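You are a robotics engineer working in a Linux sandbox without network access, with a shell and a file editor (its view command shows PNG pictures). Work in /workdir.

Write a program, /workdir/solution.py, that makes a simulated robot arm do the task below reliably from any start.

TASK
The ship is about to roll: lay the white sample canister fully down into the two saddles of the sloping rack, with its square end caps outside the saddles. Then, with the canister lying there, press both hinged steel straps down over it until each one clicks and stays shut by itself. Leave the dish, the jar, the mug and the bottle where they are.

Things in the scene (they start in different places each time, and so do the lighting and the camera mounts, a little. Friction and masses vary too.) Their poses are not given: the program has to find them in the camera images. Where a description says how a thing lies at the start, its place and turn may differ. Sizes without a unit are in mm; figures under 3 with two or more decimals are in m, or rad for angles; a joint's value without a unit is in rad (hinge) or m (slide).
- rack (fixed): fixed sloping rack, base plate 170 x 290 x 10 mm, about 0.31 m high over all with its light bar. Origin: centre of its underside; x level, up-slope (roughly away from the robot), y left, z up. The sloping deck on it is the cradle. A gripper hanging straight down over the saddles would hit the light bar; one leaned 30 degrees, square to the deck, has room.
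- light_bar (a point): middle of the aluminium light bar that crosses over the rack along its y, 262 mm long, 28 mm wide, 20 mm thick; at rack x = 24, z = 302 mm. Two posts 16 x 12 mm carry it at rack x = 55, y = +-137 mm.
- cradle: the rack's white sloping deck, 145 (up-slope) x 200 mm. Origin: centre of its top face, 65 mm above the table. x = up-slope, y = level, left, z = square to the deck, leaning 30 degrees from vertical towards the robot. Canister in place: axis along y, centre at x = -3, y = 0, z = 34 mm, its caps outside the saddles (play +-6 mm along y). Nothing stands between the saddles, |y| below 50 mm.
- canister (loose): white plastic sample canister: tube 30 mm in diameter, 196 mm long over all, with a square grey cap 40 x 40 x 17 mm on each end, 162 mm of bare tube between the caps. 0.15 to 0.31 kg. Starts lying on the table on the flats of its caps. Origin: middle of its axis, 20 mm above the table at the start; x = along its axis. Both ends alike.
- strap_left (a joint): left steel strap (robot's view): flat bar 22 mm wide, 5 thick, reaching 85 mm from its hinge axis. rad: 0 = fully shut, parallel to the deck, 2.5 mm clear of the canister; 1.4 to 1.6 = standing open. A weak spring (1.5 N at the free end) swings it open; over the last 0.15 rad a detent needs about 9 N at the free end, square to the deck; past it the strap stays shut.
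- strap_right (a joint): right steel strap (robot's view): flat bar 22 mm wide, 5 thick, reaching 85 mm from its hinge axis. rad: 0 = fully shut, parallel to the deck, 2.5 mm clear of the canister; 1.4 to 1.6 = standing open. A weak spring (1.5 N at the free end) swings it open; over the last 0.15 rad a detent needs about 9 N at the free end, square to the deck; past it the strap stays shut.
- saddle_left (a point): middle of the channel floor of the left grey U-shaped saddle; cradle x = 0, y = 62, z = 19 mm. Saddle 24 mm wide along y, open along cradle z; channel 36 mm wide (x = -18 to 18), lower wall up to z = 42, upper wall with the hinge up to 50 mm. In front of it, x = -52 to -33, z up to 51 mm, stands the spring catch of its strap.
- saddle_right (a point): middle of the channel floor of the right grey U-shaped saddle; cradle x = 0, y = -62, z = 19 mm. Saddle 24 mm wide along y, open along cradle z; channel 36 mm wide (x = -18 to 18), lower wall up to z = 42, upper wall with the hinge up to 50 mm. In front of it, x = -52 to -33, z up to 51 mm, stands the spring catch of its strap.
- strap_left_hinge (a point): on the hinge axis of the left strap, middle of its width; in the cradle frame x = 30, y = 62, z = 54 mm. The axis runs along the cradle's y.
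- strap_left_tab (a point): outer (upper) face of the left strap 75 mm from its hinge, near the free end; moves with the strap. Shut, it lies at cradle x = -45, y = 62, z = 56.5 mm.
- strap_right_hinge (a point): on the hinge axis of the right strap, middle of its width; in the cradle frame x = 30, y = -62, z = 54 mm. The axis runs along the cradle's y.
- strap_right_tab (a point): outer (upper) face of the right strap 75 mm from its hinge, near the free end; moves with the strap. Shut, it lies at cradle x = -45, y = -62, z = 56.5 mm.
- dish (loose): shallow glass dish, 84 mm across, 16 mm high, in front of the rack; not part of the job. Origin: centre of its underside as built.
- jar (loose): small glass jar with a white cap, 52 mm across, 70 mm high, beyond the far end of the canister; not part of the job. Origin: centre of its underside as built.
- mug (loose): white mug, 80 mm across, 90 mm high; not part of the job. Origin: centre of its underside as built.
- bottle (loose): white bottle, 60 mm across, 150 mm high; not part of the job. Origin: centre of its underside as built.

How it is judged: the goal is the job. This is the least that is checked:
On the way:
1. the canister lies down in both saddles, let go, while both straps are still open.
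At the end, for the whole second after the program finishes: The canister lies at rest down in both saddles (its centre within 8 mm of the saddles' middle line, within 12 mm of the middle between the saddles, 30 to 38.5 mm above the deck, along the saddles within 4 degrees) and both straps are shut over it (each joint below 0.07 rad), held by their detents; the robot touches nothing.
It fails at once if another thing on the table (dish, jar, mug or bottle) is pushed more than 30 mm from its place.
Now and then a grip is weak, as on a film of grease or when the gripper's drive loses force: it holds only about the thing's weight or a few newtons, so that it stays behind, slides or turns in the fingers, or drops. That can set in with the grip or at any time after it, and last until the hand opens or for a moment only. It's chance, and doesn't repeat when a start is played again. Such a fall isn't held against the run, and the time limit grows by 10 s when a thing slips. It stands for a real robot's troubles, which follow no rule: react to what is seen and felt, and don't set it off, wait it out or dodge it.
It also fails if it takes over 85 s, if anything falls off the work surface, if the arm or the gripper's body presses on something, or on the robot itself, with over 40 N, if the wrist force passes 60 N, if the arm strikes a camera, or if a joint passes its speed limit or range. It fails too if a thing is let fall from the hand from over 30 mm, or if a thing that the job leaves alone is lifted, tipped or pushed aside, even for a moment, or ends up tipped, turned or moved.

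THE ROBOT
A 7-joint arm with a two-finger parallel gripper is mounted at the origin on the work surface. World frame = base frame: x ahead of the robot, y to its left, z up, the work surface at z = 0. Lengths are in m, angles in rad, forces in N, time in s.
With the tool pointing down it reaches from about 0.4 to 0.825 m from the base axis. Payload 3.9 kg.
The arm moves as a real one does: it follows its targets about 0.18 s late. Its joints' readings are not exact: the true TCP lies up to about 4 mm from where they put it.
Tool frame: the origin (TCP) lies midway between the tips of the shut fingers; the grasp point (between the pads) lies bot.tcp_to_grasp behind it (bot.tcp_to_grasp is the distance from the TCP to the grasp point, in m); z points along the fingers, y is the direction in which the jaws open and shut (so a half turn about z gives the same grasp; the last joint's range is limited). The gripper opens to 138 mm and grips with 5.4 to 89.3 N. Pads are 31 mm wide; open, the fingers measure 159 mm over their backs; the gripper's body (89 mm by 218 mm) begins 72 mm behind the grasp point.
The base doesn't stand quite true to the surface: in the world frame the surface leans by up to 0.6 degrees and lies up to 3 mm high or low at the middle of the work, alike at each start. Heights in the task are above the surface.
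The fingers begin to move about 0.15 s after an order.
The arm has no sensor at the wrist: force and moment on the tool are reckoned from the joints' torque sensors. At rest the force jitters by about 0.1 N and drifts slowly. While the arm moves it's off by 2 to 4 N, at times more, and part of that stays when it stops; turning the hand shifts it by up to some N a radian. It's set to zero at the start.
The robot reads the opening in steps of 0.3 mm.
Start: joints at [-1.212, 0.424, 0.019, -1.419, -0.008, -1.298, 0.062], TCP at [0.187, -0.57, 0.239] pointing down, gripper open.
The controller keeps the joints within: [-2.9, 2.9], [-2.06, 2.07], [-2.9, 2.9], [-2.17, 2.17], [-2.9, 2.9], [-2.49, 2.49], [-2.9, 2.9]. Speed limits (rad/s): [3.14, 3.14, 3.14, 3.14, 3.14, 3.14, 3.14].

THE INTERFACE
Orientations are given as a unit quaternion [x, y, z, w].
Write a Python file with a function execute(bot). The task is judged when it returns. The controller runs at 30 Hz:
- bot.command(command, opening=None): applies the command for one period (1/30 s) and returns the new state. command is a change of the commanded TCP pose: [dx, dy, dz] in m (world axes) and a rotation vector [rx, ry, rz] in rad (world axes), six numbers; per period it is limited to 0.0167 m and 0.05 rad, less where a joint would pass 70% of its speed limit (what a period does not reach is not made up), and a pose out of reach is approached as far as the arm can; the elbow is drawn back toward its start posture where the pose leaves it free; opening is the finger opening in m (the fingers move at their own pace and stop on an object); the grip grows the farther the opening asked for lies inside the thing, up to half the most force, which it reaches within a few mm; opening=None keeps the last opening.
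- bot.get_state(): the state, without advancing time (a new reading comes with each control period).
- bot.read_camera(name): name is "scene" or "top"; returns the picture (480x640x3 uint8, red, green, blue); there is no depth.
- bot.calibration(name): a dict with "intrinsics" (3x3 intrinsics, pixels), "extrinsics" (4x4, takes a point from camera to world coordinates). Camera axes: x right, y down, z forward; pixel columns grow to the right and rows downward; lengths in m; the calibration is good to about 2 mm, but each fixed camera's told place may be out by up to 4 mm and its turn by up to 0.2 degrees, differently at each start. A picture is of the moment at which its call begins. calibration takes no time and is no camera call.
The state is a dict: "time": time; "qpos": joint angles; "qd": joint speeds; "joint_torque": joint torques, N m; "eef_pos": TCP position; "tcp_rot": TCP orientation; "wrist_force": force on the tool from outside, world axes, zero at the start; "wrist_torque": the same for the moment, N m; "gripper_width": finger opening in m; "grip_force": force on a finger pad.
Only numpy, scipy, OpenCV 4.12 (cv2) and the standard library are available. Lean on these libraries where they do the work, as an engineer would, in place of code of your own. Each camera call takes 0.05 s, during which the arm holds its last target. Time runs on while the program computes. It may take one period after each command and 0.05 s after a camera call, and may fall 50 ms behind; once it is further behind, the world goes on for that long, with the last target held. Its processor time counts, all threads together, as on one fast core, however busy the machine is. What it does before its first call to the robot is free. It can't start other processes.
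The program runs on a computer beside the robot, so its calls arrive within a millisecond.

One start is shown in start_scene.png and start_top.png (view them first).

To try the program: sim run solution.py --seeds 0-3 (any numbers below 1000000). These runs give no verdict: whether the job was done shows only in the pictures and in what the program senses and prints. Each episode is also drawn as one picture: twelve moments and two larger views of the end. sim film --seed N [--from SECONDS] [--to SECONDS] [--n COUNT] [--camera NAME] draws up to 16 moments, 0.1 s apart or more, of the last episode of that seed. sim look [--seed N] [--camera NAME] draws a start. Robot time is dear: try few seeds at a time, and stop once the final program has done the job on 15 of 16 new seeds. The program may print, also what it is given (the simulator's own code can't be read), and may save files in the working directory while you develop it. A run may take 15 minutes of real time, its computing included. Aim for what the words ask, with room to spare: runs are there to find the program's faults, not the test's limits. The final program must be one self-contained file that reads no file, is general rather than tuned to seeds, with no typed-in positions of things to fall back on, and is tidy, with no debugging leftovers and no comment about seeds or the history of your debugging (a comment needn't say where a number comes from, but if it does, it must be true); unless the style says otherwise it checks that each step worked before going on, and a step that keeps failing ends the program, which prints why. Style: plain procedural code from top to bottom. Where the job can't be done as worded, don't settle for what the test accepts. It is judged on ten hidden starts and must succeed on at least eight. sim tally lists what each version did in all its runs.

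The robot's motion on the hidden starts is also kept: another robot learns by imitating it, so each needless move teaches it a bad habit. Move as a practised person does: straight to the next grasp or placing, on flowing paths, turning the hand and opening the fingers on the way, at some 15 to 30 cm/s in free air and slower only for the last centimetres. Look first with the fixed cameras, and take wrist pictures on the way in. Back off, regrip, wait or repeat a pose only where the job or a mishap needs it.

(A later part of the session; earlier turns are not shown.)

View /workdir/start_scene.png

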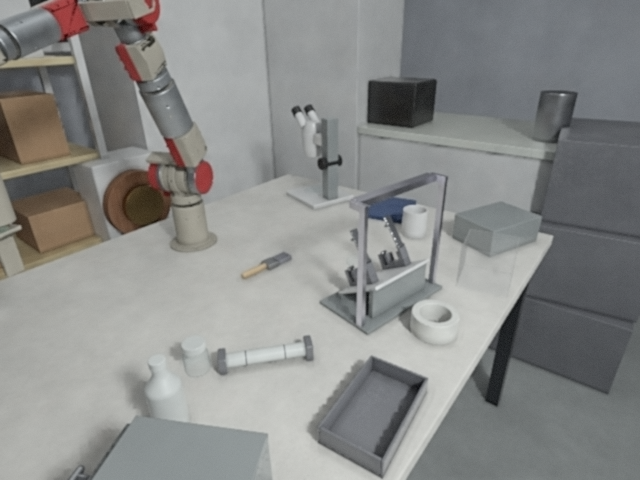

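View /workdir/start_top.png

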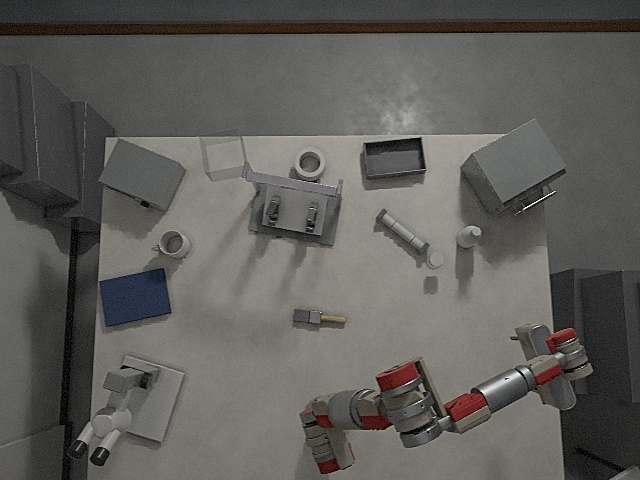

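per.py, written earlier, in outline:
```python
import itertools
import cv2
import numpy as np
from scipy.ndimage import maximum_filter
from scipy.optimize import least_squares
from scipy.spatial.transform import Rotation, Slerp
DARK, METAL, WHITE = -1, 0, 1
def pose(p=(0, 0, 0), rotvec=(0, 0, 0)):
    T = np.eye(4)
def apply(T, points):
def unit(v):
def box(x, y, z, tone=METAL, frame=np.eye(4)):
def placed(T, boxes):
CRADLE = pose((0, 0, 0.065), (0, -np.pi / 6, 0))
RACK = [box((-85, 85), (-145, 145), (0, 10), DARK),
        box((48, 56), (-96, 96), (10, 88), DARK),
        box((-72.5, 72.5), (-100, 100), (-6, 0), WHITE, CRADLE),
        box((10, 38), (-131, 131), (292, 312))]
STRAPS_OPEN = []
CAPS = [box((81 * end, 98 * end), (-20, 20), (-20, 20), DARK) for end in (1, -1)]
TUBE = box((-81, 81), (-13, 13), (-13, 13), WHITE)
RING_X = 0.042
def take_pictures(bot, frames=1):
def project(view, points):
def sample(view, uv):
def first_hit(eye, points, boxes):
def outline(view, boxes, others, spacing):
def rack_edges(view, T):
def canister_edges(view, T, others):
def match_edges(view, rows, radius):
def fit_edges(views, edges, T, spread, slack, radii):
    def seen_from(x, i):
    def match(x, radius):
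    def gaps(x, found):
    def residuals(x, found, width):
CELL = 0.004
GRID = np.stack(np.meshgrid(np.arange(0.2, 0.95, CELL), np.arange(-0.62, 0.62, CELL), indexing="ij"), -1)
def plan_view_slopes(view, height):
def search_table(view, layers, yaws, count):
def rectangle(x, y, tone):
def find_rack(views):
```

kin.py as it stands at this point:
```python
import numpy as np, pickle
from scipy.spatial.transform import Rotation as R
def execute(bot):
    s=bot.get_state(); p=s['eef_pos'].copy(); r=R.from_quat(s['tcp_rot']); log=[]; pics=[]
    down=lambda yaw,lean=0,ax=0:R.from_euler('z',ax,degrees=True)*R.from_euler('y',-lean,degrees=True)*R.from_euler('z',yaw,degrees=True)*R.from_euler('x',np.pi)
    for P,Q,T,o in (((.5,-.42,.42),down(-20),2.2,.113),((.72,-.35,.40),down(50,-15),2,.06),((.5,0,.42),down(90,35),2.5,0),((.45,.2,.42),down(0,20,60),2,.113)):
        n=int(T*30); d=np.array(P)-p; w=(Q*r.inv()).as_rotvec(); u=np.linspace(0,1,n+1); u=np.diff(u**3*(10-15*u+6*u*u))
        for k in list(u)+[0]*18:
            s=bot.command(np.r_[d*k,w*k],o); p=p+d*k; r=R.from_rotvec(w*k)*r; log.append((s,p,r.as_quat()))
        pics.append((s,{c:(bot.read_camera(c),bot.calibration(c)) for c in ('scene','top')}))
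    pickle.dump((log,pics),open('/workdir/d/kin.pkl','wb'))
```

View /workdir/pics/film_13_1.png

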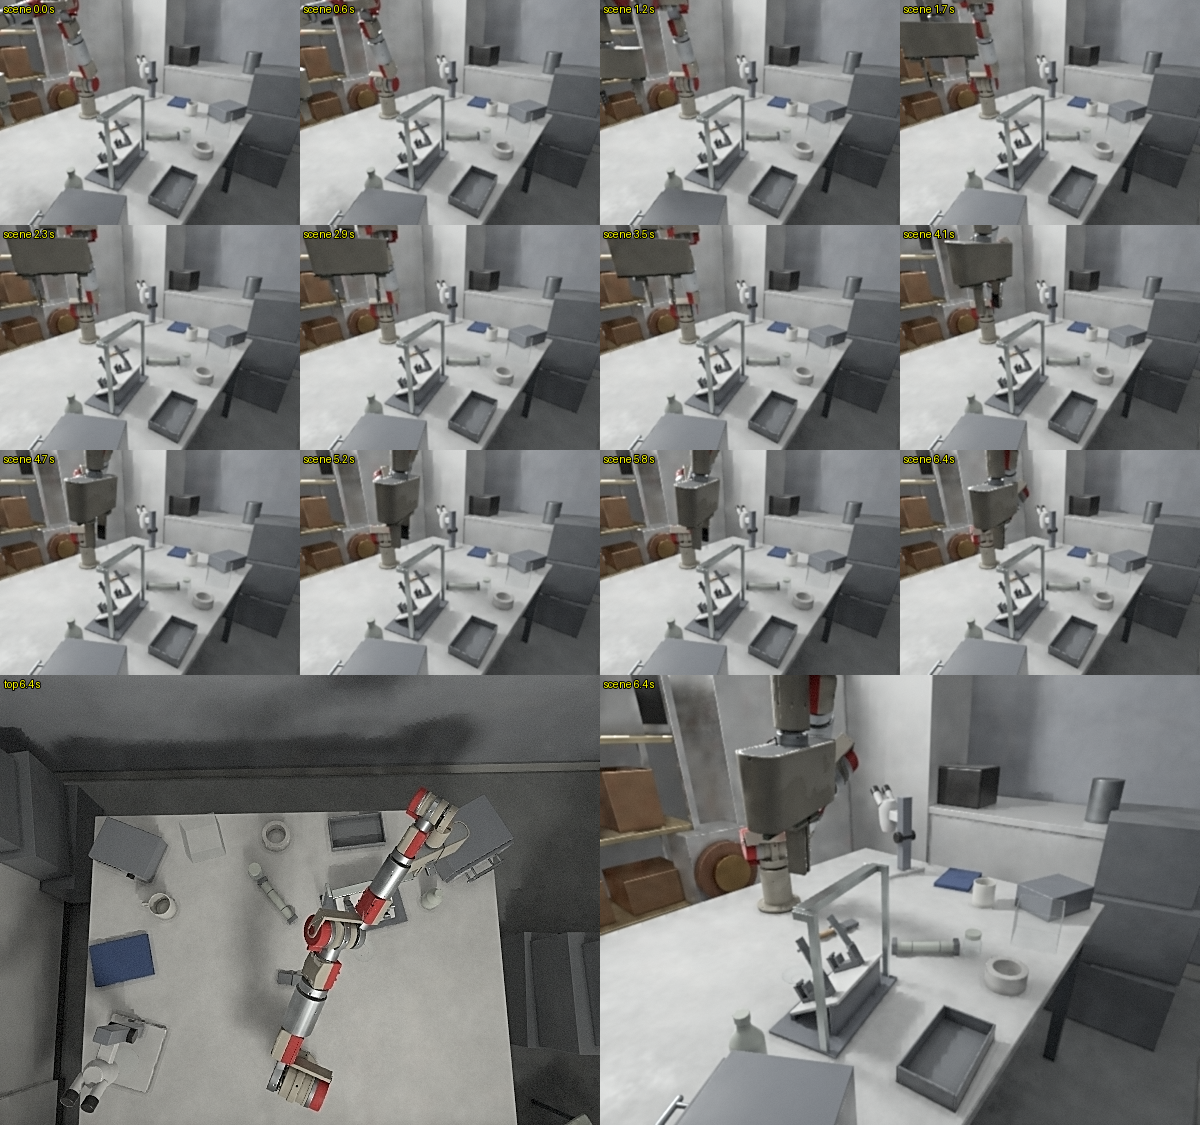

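```bash
cd /workdir; python3 - <<'E'
s=open('kin.py').read()
s=s.replace("((.5,-.42,.42),down(-20),2.2,.113),((.72,-.35,.40),down(50,-15),2,.06),((.5,0,.42),down(90,35),2.5,0),((.45,.2,.42),down(0,20,60),2,.113)","((.5,-.36,.24),down(-20),2.2,.113),((.6,-.25,.2),down(50,-10),2,.06),((.5,-.15,.26),down(90,35),2.5,0),((.42,-.1,.25),down(0,25,70),2.5,.113)")
s=s.replace("    pickle.dump","        pickle.dump")
open('kin.py','w').write(s)
E
sim run kin.py --seeds 0; sim look --seed 0
```

```text
seed 0: ran (13.3 s)
  peaks (forces smoothed over 0.04 s; joint_speed as a share of its limit): {'wrist_N': 1.95, 'joint_speed': 0.3}
seed 0 drawn, picture: /workdir/pics/film_14_0.png
1 run
picture: /workdir/pics/look_2.png
```

```bash
cd /workdir; cat > k2.py <<'E'
import pickle,numpy as np,cv2
from per import *
np.set_printoptions(precision=4,suppress=True,linewidth=200)
log,pics=pickle.load(open('d/kin.pkl','rb'))
q=np.array([l[0]['qpos'] for l in log]);P=np.array([l[0]['eef_pos'] for l in log]);Q=Rotation.from_quat([l[0]['tcp_rot'] for l in log]); C=np.array([l[1] for l in log]);CQ=Rotation.from_quat([l[2] for l in log])
for k in range(0,len(q),12): print(k,q[k],(P[k]-C[k])*1e3,np.degrees((Q[k]*CQ[k].inv()).magnitude()).round(2),log[k][0]['wrist_force'].round(1),log[k][0]['gripper_width'])
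def fk(q,x,sg):
    T=np.eye(4)
    for i in range(7): T=T@pose(x[3*i:3*i+3])@pose(rotvec=np.eye(3)[2 if i%2==0 else 1]*q[i]*sg[i])
    return T@pose((0,0,x[21]),(0,0,x[22]))
best=[]
for sg in itertools.product((1,-1),repeat=6):
    sg=(1,)+sg
    M=Rotation.from_matrix([fk(a,np.zeros(23),sg)[:3,:3] for a in q[::20]]).inv()*Q[::20]
    best.append(((M*M[0].inv()).magnitude().max(),sg,M[0].as_rotvec()))
b=min(best,key=lambda b:b[0]);print(b); sg=b[1]
def res(x): return np.r_[np.concatenate([fk(a,x,sg)[:3,3]-p for a,p in zip(q[::5],P[::5])]),1e-4*x]
r=least_squares(res,np.zeros(23));print(r.x[:21].reshape(7,3),r.x[21],np.abs(r.fun).max())
out=[]
for s,pc in pics:
    T=pose(s['eef_pos'],Rotation.from_quat(s['tcp_rot']).as_rotvec()); im,cal=pc['scene']; v={'K':cal['intrinsics'],'pose':cal['extrinsics']}
    im=cv2.resize(im,None,fx=3,fy=3,interpolation=cv2.INTER_CUBIC); w=s['gripper_width']*500
    for Bx,h,_ in placed(T,[box((-44.5,44.5),(-109,109),(-83.5,-180)),box((-15.5,15.5),(w,w+10.5),(0,-83)),box((-15.5,15.5),(-w,-w-10.5),(0,-83))]):
        for a in range(3):
            for sn in itertools.product((-1,1),repeat=2):
                c=np.insert(np.array(sn,float),a,0)*h; d=np.eye(3)[a]*h
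                u=((project(v,apply(Bx,[c-d,c+d]))+.5)*3).astype(int); cv2.line(im,tuple(u[0]),tuple(u[1]),(0,255,0),1)
    c=(project(v,T[:3,3])*3).astype(int); x=np.clip(c[0]-450,0,1000);y=np.clip(c[1]-750,0,500); out.append(im[y:y+900,x:x+900])
cv2.imwrite('a.png',np.vstack([np.hstack(out[:2]),np.hstack(out[2:])])[...,::-1])
E
python3 k2.py
```

View /workdir/a.png

View /workdir/pics/film_14_0.png

```text
0 [-1.2076  0.4337  0.0263 -1.4198 -0.0032 -1.294   0.06  ] [ 0.1366 -0.1724  0.1161] 0.04 [ 0.5 -0.3  0.3] 0.137664
12 [-1.2057  0.4285  0.0262 -1.42   -0.0075 -1.294   0.0577] [-17.0845 -11.9205   2.8913] 2.57 [-0.4 -1.6 -1.5] 0.113184
24 [-1.1371  0.3896  0.0608 -1.4656 -0.0235 -1.2857  0.0281] [-41.8351 -25.1306   5.9644] 6.38 [-3.5 -0.5  1. ] 0.112896
36 [-0.9883  0.359   0.1384 -1.5033 -0.0501 -1.275  -0.0248] [-43.5635 -27.9738   5.8727] 7.14 [-2.7 -1.8 -1.5] 0.112896
48 [-0.8379  0.3631  0.2141 -1.49   -0.0812 -1.2908 -0.0816] [-35.4041 -12.654    7.0334] 4.88 [-3.  -1.2 -0.8] 0.112896
60 [-0.7534  0.3995  0.237  -1.4363 -0.1006 -1.3064 -0.1237] [-15.5245  -5.5174   6.5093] 2.0 [-4.   0.2 -2.2] 0.112896
72 [-0.7236  0.4107  0.2167 -1.4193 -0.0972 -1.313  -0.1404] [-8.6777 -2.3165  6.338 ] 0.91 [-4.8  0.6 -2.9] 0.112896
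84 [-0.7003  0.414   0.1837 -1.4133 -0.0826 -1.3131 -0.1514] [-8.2244 -1.5078  6.342 ] 0.86 [-4.3 -0.  -2.9] 0.112896
96 [-0.6883  0.4193  0.1725 -1.4072 -0.0781 -1.3175 -0.1792] [-13.5981  -7.55     8.3087] 4.15 [-4.8 -0.9 -1.6] 0.06192
108 [-0.6694  0.4505  0.1925 -1.3794 -0.093  -1.3517 -0.3503] [-29.2345 -25.841   11.6355] 11.38 [-5.9 -2.3 -1.7] 0.059904
120 [-0.6211  0.5131  0.2671 -1.3224 -0.1462 -1.4169 -0.6502] [-30.2181 -28.7685  12.0024] 12.73 [-5.4 -4.9 -0.1] 0.059904
132 [-0.5593  0.5755  0.3203 -1.2618 -0.2025 -1.476  -0.9246] [-22.0347 -20.5583   8.9273] 7.69 [-5.8 -6.1  0.9] 0.059904
144 [-0.5094  0.6017  0.3238 -1.2313 -0.2169 -1.4979 -1.0422] [-9.3421 -2.943   6.3266] 1.39 [-6.  -5.5 -1.1] 0.059904
156 [-0.4877  0.6052  0.2883 -1.2223 -0.2013 -1.4986 -1.0638] [-9.1135 -3.0463  6.4756] 0.92 [-6.3 -5.8 -0.9] 0.059904
168 [-0.4649  0.6074  0.2523 -1.2166 -0.1827 -1.4959 -1.0783] [-7.8646 -2.2073  5.899 ] 0.93 [-6.2 -6.2 -0.8] 0.047232
180 [-0.4544  0.5697  0.2257 -1.2722 -0.1637 -1.4328 -1.1187] [-1.5822 -8.9832  1.153 ] 3.52 [-3.3 -7.  -2.4] 0.000576
192 [-0.4426  0.4202  0.2017 -1.4753 -0.1274 -1.2285 -1.241 ] [  5.2252 -11.347   -0.0311] 6.33 [-3.8 -6.4 -1.3] 0.000576
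204 [-0.4435  0.2119  0.1803 -1.7439 -0.0395 -0.9503 -1.4741] [ 5.3988 -8.5416 -0.0241] 7.28 [-3.1 -8.1 -3.4] 0.000576
216 [-0.4554  0.0365  0.139  -1.9548  0.1542 -0.719  -1.8245] [ 1.4645 -4.3348  2.0907] 5.5 [-1.5 -9.  -3.2] 0.000576
228 [-0.4372 -0.0487  0.0645 -2.0523  0.361  -0.6217 -2.1411] [-4.8542  0.3153  5.7957] 2.44 [-0.4 -6.8 -2.8] 0.000576
240 [-0.4066 -0.0628  0.0139 -2.0725  0.4196 -0.5968 -2.241 ] [-8.318  -0.3462  7.1846] 0.76 [-0.9 -6.1 -1.6] 0.000576
252 [-0.384  -0.0618 -0.011  -2.0727  0.4214 -0.5921 -2.2447] [-9.0095 -1.5196  7.3427] 0.83 [-1.6 -6.6 -1.3] 0.000576
264 [-0.3658 -0.0562 -0.0281 -2.0727  0.4214 -0.5913 -2.2402] [-8.0237 -1.8086  4.7684] 0.92 [-2.4 -7.4 -0.2] 0.03888
276 [-0.3578 -0.0473 -0.0419 -2.0437  0.4051 -0.6592 -2.1915] [-2.8363 -4.7877  6.5286] 2.88 [-0.7 -8.5 -2.1] 0.112608
288 [-0.3625 -0.0179 -0.057  -1.9787  0.395  -0.8266 -2.0952] [ 1.6696 -5.9975  7.089 ] 4.97 [-2.  -8.9  0. ] 0.112896
300 [-0.3868  0.0364 -0.0729 -1.8999  0.41   -1.0366 -1.9986] [ 1.6484 -7.3371  6.775 ] 5.23 [-1.3 -7.7 -1.5] 0.112896
312 [-0.4192  0.0933 -0.0808 -1.844   0.4398 -1.2034 -1.9285] [-1.4958 -5.6712  6.2617] 3.48 [-2.5 -6.7 -1. ] 0.112896
324 [-0.4453  0.1243 -0.0796 -1.8212  0.4611 -1.2853 -1.8939] [-6.043  -3.1883  6.2717] 1.16 [-3.1 -6.6 -2.9] 0.112896
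336 [-0.4571  0.1286 -0.0745 -1.8186  0.4644 -1.3004 -1.8872] [-8.4945 -2.9728  6.3972] 1.03 [-4.1 -5.7 -3.3] 0.112896
(np.float64(6.39739757581849e-16), (1, 1, 1, -1, 1, -1, 1), array([-0.    ,  0.    , -3.1416]))
[[-0.     -0.      0.1169]
 [ 0.      0.0328  0.1169]
 [-0.      0.0328  0.2509]
 [ 0.     -0.0285  0.2509]
 [-0.     -0.0285  0.2031]
 [ 0.     -0.0207  0.2031]
 [-0.     -0.0207  0.1714]] 0.17141999285976176 2.5094999277161923e-05
```

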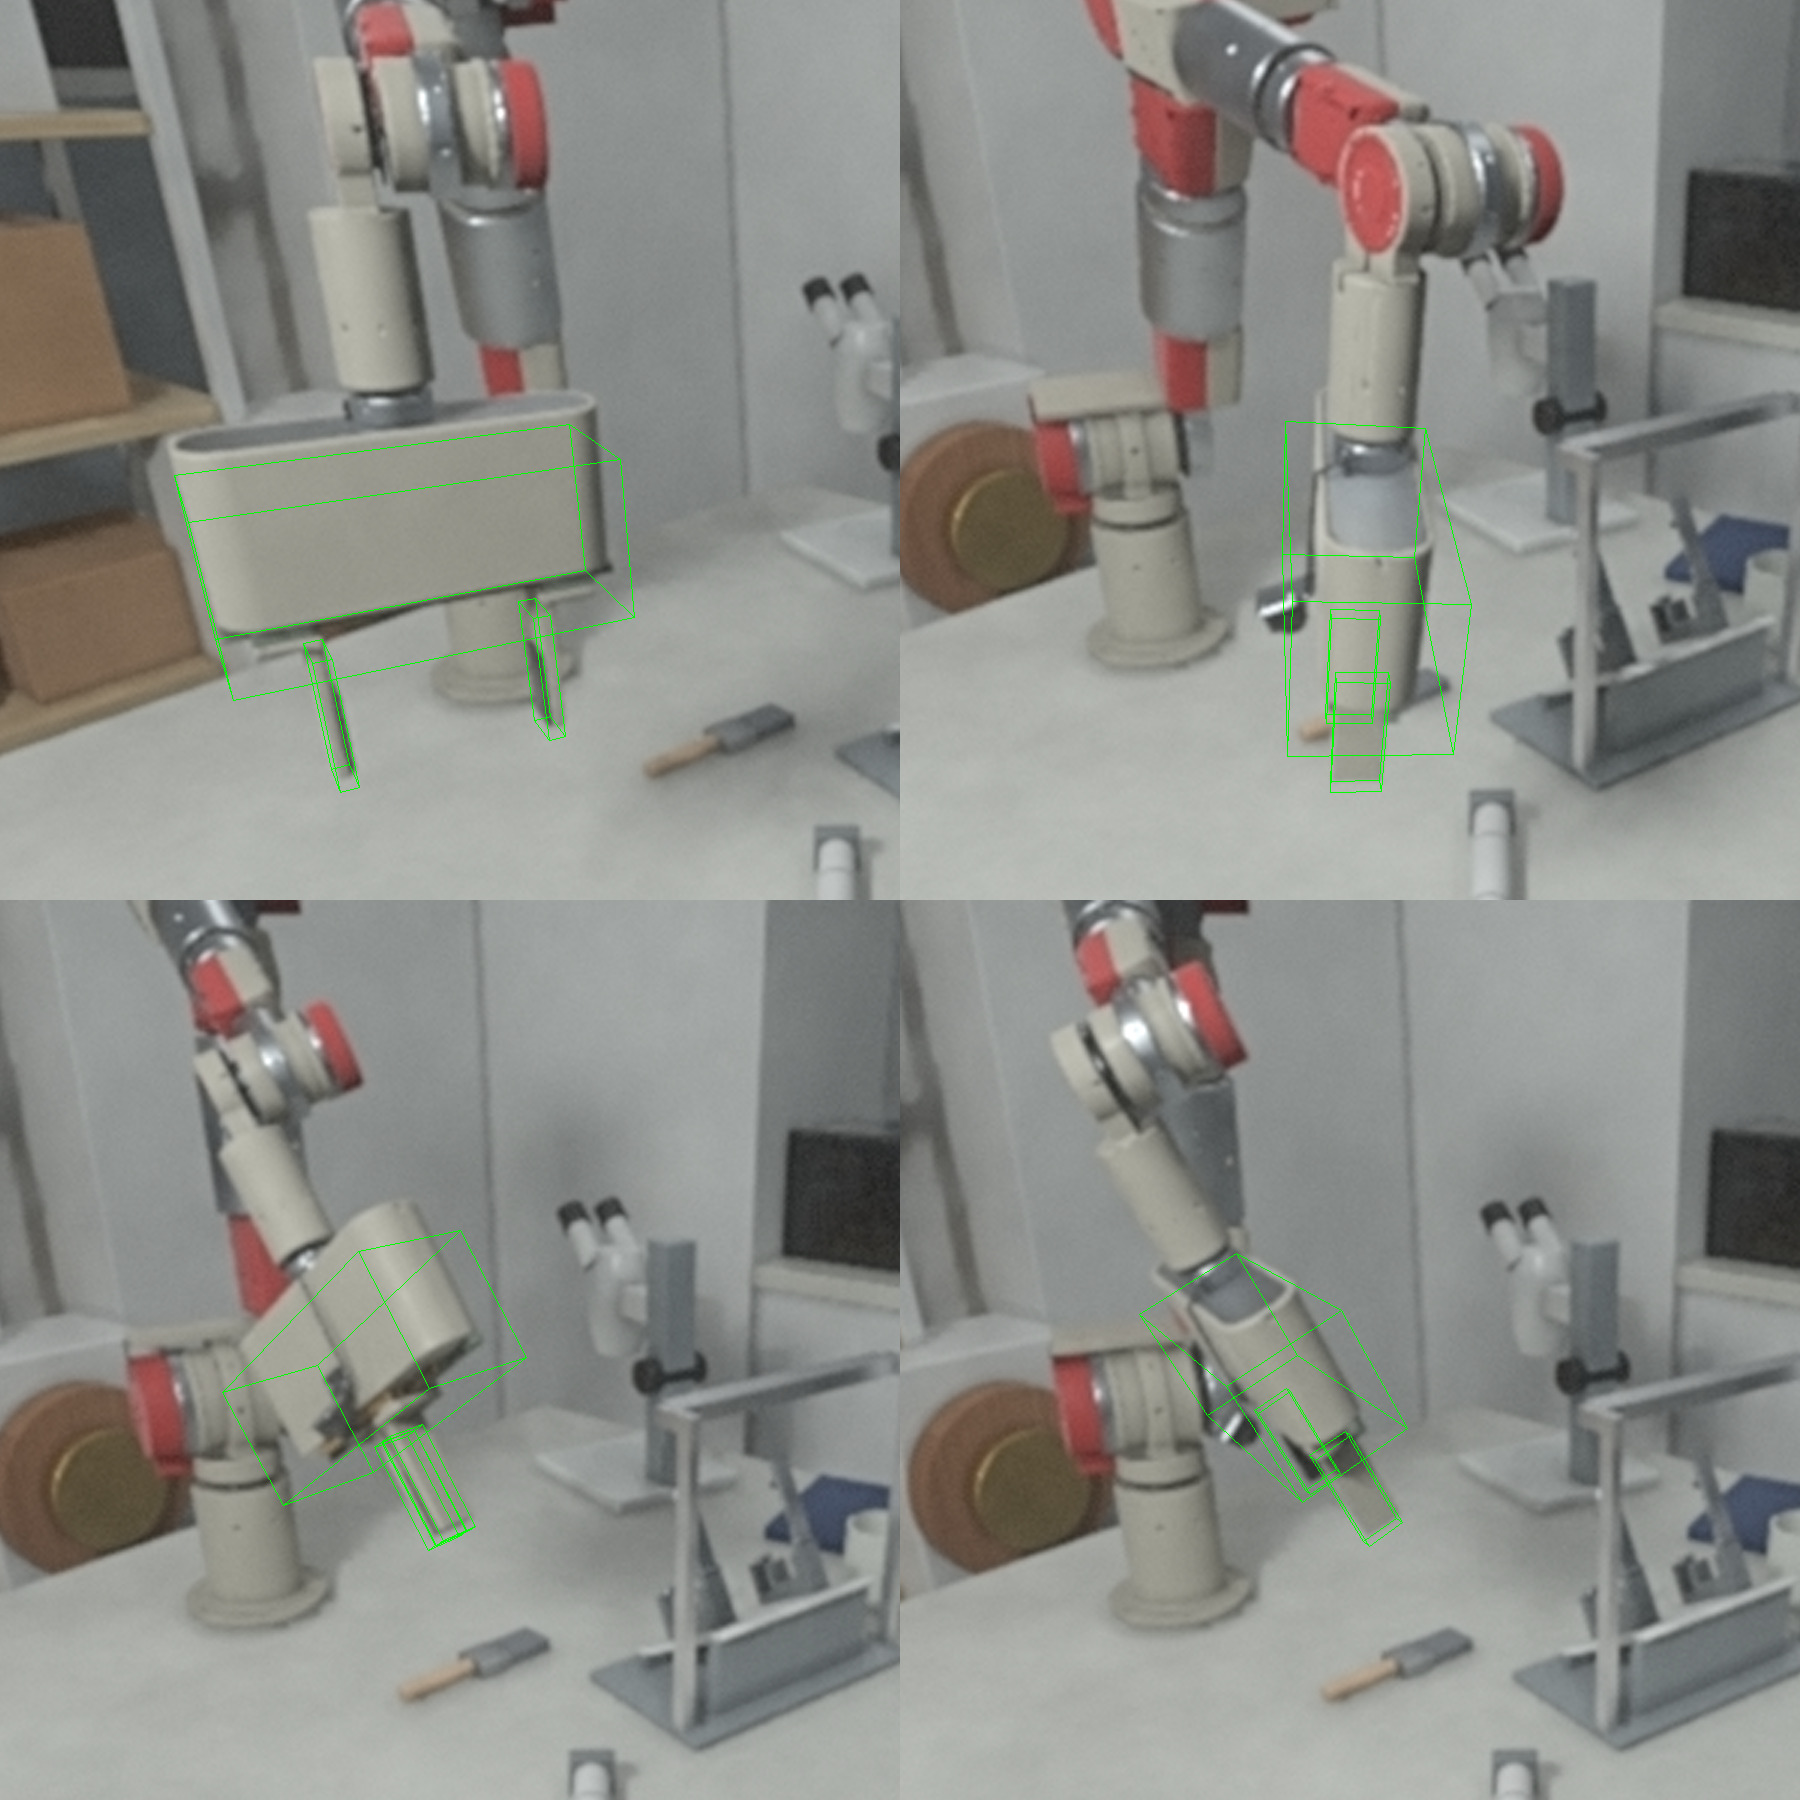

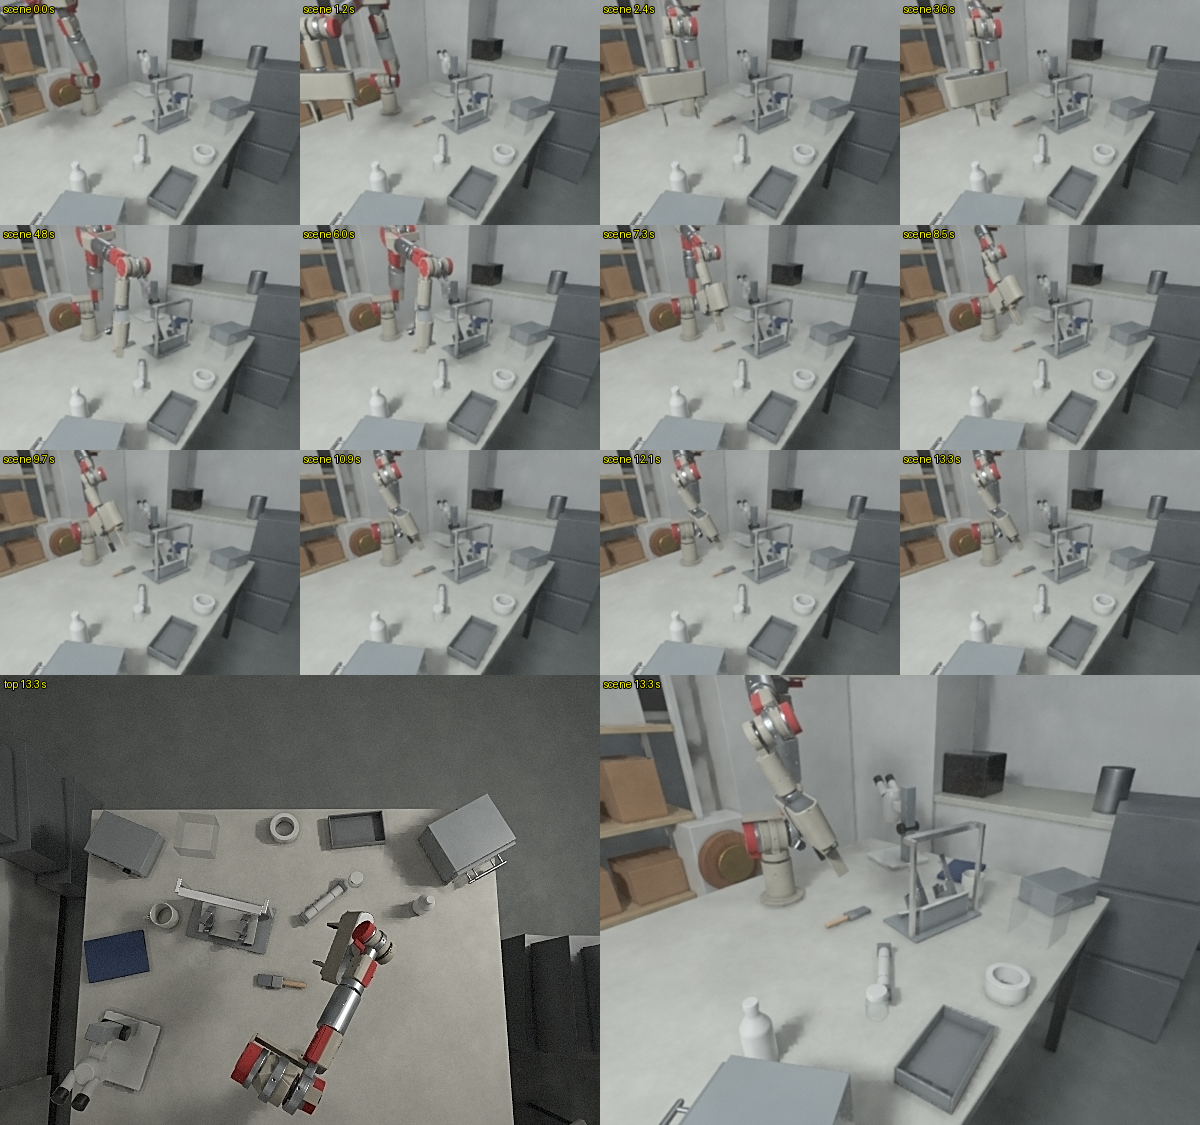

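```bash
cd /workdir; cp d/kin.pkl d/kin0.pkl; python3 - <<'E'
s=open('kin.py').read()
a=s.index("((.5,-.36,.24)"); b=s.index(":\n        n=int")
s=s[:a]+"((.47,-.33,.2),down(-90,30,-50),2.5,.05),((.45,-.25,.09),down(-90,30,-50),2,.05),((.43,-.24,.09),down(-90,30,-50),1,.05),((.5,-.28,.22),down(-90,30,-10),2,.05),((.45,-.25,.09),down(-90,30,-10),2,.05),((.62,-.36,.27),down(215),3,.113),((.62,-.36,.27),down(305),2,.113))"+s[b:]
s=s.replace("    s=bot.get_state();","    for i in range(10):\n        bot.read_camera('top');bot.read_camera('top');bot.read_camera('top');print(bot.get_state()['eef_pos'])\n    s=bot.get_state();")
open('kin.py','w').write(s)
E
sim run kin.py --seeds 0; sed -i '/^def fk/,/^r=least/d' k2.py; sed -i "s/cv2.imwrite.*/cv2.imwrite('a.png',np.vstack([np.hstack(out[1:3]),np.hstack(out[-2:])])[...,::-1])/" k2.py; python3 k2.py
```

View /workdir/a.png

```text
seed 0: ran (22.2 s)
  peaks (forces smoothed over 0.04 s; joint_speed as a share of its limit): {'wrist_N': 1.49, 'joint_speed': 0.6}
  printed:
    [ 0.19517718 -0.5688472   0.23221334]
    [ 0.19517351 -0.56885877  0.23221859]
    [ 0.19518259 -0.56887158  0.23221736]
    [ 0.19535455 -0.56931196  0.23255051]
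    [ 0.19533789 -0.56924413  0.23252143]
    [ 0.19534884 -0.56928399  0.23251947]
    [ 0.19534209 -0.56926436  0.2325165 ]
    [ 0.19534357 -0.56926318  0.23252512]
    [ 0.19535139 -0.56928378  0.23253608]
    [ 0.19534883 -0.5692733   0.23254203]
seed 0 drawn, picture: /workdir/pics/film_15_0.png
1 run
0 [-1.2077  0.4339  0.0263 -1.4189 -0.0032 -1.294   0.06  ] [ 0.0305 -0.0187  0.0137] 0.01 [ 0.3 -1.1 -0.3] 0.137664
12 [-1.2073  0.4261  0.0215 -1.4204 -0.0026 -1.2886  0.0784] [-12.5299 -10.8921   5.5062] 1.73 [ 1.8 -1.5 -1.4] 0.072288
24 [-1.1616  0.3701  0.0022 -1.5074  0.051  -1.2197  0.2297] [-34.7043 -22.3932   9.335 ] 5.66 [-1.2 -1.  -1.5] 0.050112000000000004
36 [-1.0213  0.265  -0.0277 -1.6844  0.1245 -1.0287  0.5832] [-45.36   -32.1605  11.0774] 8.63 [-0.3 -2.5 -2. ] 0.050112000000000004
48 [-0.7697  0.1638 -0.0541 -1.883   0.0816 -0.7558  1.1646] [-41.5092 -29.1841  10.6952] 7.99 [ 1.4 -4.1 -1.2] 0.050112000000000004
60 [-0.4691  0.1391 -0.1065 -2.0045 -0.1768 -0.5604  1.872 ] [-26.3973 -14.5073   9.6081] 4.58 [ 0.3 -1.4 -0.7] 0.050112000000000004
72 [-0.3001  0.152  -0.1672 -2.0357 -0.3597 -0.5084  2.2579] [-11.1053  -1.5257  11.3466] 0.63 [ 0.6 -3.7 -0. ] 0.050112000000000004
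84 [-0.2761  0.1639 -0.1843 -2.0398 -0.3818 -0.4968  2.3015] [-8.6363 -0.7446  7.0236] 0.83 [ 1.9 -2.3  0.9] 0.050112000000000004
96 [-0.2688  0.1674 -0.1926 -2.0398 -0.3818 -0.4943  2.3006] [-8.7422 -1.3167  6.1333] 0.81 [ 1.9 -2.4  1. ] 0.050112000000000004
108 [-0.2503  0.1714 -0.2055 -2.0533 -0.39   -0.4787  2.321 ] [-6.998  -6.5502 13.6937] 0.93 [ 2.  -4.5  2.2] 0.050112000000000004
120 [-0.1671  0.1961 -0.2676 -2.1187 -0.4591 -0.4067  2.4316] [ -7.9809 -16.3888  21.916 ] 1.29 [ 1.7 -4.4  1.2] 0.050112000000000004
132 [ 0.1543  0.3158 -0.5717 -2.1633 -0.3036 -0.276   2.3782] [ -7.5214 -14.079   19.3094] 1.22 [ 3.  -3.   0.8] 0.050112000000000004
144 [ 0.3527  0.448  -0.7683 -2.1668  0.1345 -0.2056  2.0365] [-8.5126 -7.2858 11.5896] 1.04 [ 3.3 -3.6  1.2] 0.050112000000000004
156 [ 0.3877  0.4816 -0.8029 -2.1671  0.2815 -0.1946  1.9144] [-9.0484 -2.4103  6.0572] 0.94 [ 2.2 -3.1  1. ] 0.050112000000000004
168 [ 0.3925  0.4824 -0.805  -2.1673  0.2889 -0.194   1.909 ] [-8.4025 -0.9068  6.0141] 0.83 [ 1.8 -2.8  0.7] 0.050112000000000004
180 [ 0.3982  0.485  -0.814  -2.1673  0.312  -0.194   1.8872] [-5.1712 -3.2795  6.3389] 0.82 [ 2.8 -2.4 -0.1] 0.050112000000000004
192 [ 0.4647  0.5149 -0.906  -2.1673  0.544  -0.2184  1.6669] [-2.5291 -4.7031  6.6011] 0.77 [ 4.8 -2.4  0.2] 0.050112000000000004
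204 [ 0.5085  0.5421 -0.9748 -2.1672  0.7076 -0.2475  1.5104] [-7.3435 -1.7402  6.4961] 0.76 [ 4.  -3.4  1.1] 0.050112000000000004
216 [ 0.5107  0.5433 -0.9783 -2.1685  0.7151 -0.251   1.5031] [-8.7706 -0.9394  5.843 ] 0.85 [ 3.8 -3.3  1.1] 0.050112000000000004
228 [ 0.5104  0.5433 -0.9783 -2.1684  0.7148 -0.2526  1.4979] [-11.5884   0.7497   0.9607] 1.96 [ 3.5 -3.3  0.9] 0.050112000000000004
240 [ 0.4643  0.473  -0.9565 -2.1463  0.6577 -0.2775  1.4149] [-18.7555   3.4653 -10.0524] 5.45 [ 2.5 -2.8 -0.5] 0.050112000000000004
252 [ 0.3045  0.3363 -0.8534 -2.0695  0.5655 -0.3792  1.1991] [-21.7916   5.4142 -16.4145] 7.16 [ 1.6 -2.  -1.7] 0.050112000000000004
264 [ 0.0682  0.2542 -0.6959 -1.9512  0.5522 -0.5528  0.9155] [-19.4523   1.6993  -9.9686] 5.25 [ 1.7 -1.  -0.6] 0.050112000000000004
276 [-0.0809  0.2311 -0.5822 -1.8813  0.547  -0.6558  0.7838] [-13.4874  -2.2982   1.6172] 1.83 [ 0.5 -0.2 -1.6] 0.050112000000000004
288 [-0.1414  0.2145 -0.5096 -1.8756  0.5216 -0.663   0.7914] [-8.3465 -0.7239  6.4595] 0.77 [-1.2 -1.1 -2.6] 0.050112000000000004
300 [-0.1899  0.2    -0.4496 -1.8843  0.493  -0.6519  0.8152] [-7.5618 -1.3743  7.215 ] 0.77 [ 1.9 -0.7 -0.5] 0.050112000000000004
312 [-0.2269  0.1922 -0.4056 -1.9083  0.4842 -0.6301  0.8172] [-4.9564 -3.3082 15.2322] 0.85 [1.5 0.1 1.7] 0.050112000000000004
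324 [-0.2718  0.1924 -0.3591 -1.9857  0.5377 -0.5534  0.7475] [-0.7557 -5.4287 27.6923] 0.69 [ 1.9 -0.4  2.4] 0.050112000000000004
336 [-0.3351  0.2182 -0.3027 -2.0882  0.6735 -0.4473  0.586 ] [-0.6524 -5.2983 26.854 ] 0.67 [ 2.1 -1.3  2.2] 0.050112000000000004
348 [-0.3625  0.2575 -0.2884 -2.1517  0.8586 -0.3856  0.3776] [-2.7932 -0.1    15.9866] 0.35 [-0.5  0.2  1.6] 0.050112000000000004
360 [-0.3344  0.2841 -0.3375 -2.1607  0.953  -0.3831  0.2783] [-7.0741 -0.8801  7.4818] 0.68 [ 1.2 -0.2  1.5] 0.050112000000000004
372 [-0.3331  0.2872 -0.3421 -2.1609  0.9571 -0.3858  0.2743] [-8.3058 -0.9991  6.073 ] 0.82 [1.  0.1 1.7] 0.050112000000000004
384 [-0.3279  0.2881 -0.3467 -2.1609  0.9533 -0.3878  0.2839] [-10.9684   1.0989   3.4999] 0.49 [ 1.4 -0.8  1.7] 0.08841600000000001
396 [-0.2439  0.3058 -0.421  -2.1157  0.8488 -0.422   0.4569] [-20.7184   5.259   -5.2642] 1.16 [-0.4 -0.5 -0.2] 0.112896
408 [-0.0782  0.37   -0.5797 -1.9659  0.6598 -0.5577  0.8195] [-27.0176   9.9705 -13.1097] 3.31 [ 2.  -0.6 -1.7] 0.112896
420 [-0.0256  0.4636 -0.6492 -1.7204  0.4979 -0.804   1.2058] [-27.1627  15.6029 -17.0282] 4.52 [ 1.6 -0.7 -1.1] 0.112896
432 [-0.0955  0.5686 -0.6178 -1.4141  0.395  -1.1051  1.5186] [-24.7543  15.5264 -14.5099] 4.18 [ 1.2 -1.9 -1.7] 0.112896
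444 [-0.2117  0.6653 -0.5234 -1.12    0.3316 -1.3737  1.748 ] [-18.3126  12.3751  -8.9803] 2.46 [ 2.  -2.  -2.2] 0.112896
456 [-0.301   0.7233 -0.4223 -0.9329  0.2784 -1.5334  1.8848] [-12.3358   5.6709  -1.9609] 0.41 [ 1.8 -2.6 -1.6] 0.112896
468 [-0.3469  0.7294 -0.3374 -0.8854  0.2202 -1.5683  1.9367] [-8.4447 -1.4245  1.8952] 1.0 [ 0.7 -5.3 -2.9] 0.112896
480 [-0.3698  0.7123 -0.2734 -0.8867  0.1747 -1.5672  1.9599] [-6.4544 -1.4423  7.3198] 0.67 [ 2.6 -4.  -2.1] 0.112896
492 [-0.3928  0.6975 -0.2156 -0.9035  0.1355 -1.5611  1.9686] [-8.3774 -1.0185  6.1354] 3.21 [ 3.5 -4.5 -0.8] 0.112896
504 [-0.4272  0.6795 -0.1302 -0.9209  0.0777 -1.554   1.7848] [-8.4653 -0.9438  6.0425] 11.22 [ 4.3 -3.9 -1.5] 0.112896
516 [-0.4811  0.6547 -0.0054 -0.9495 -0.004  -1.5431  1.3318] [-8.5388 -1.0095  6.118 ] 15.24 [ 0.6 -1.4 -1.9] 0.112896
528 [-0.5339  0.6344  0.1066 -0.9781 -0.0724 -1.5332  0.8307] [-8.5664 -1.0655  6.2921] 10.31 [0.4 0.8 0.3] 0.112896
540 [-0.5579  0.6263  0.1546 -0.9912 -0.1001 -1.5287  0.5757] [-8.5639 -1.0936  6.3931] 2.55 [-0.9  1.3 -0.4] 0.112896
552 [-0.5585  0.626   0.1561 -0.9918 -0.1009 -1.5282  0.5426] [-8.4568 -1.0225  6.2998] 0.81 [-0.5  0.4 -0.9] 0.112896
```

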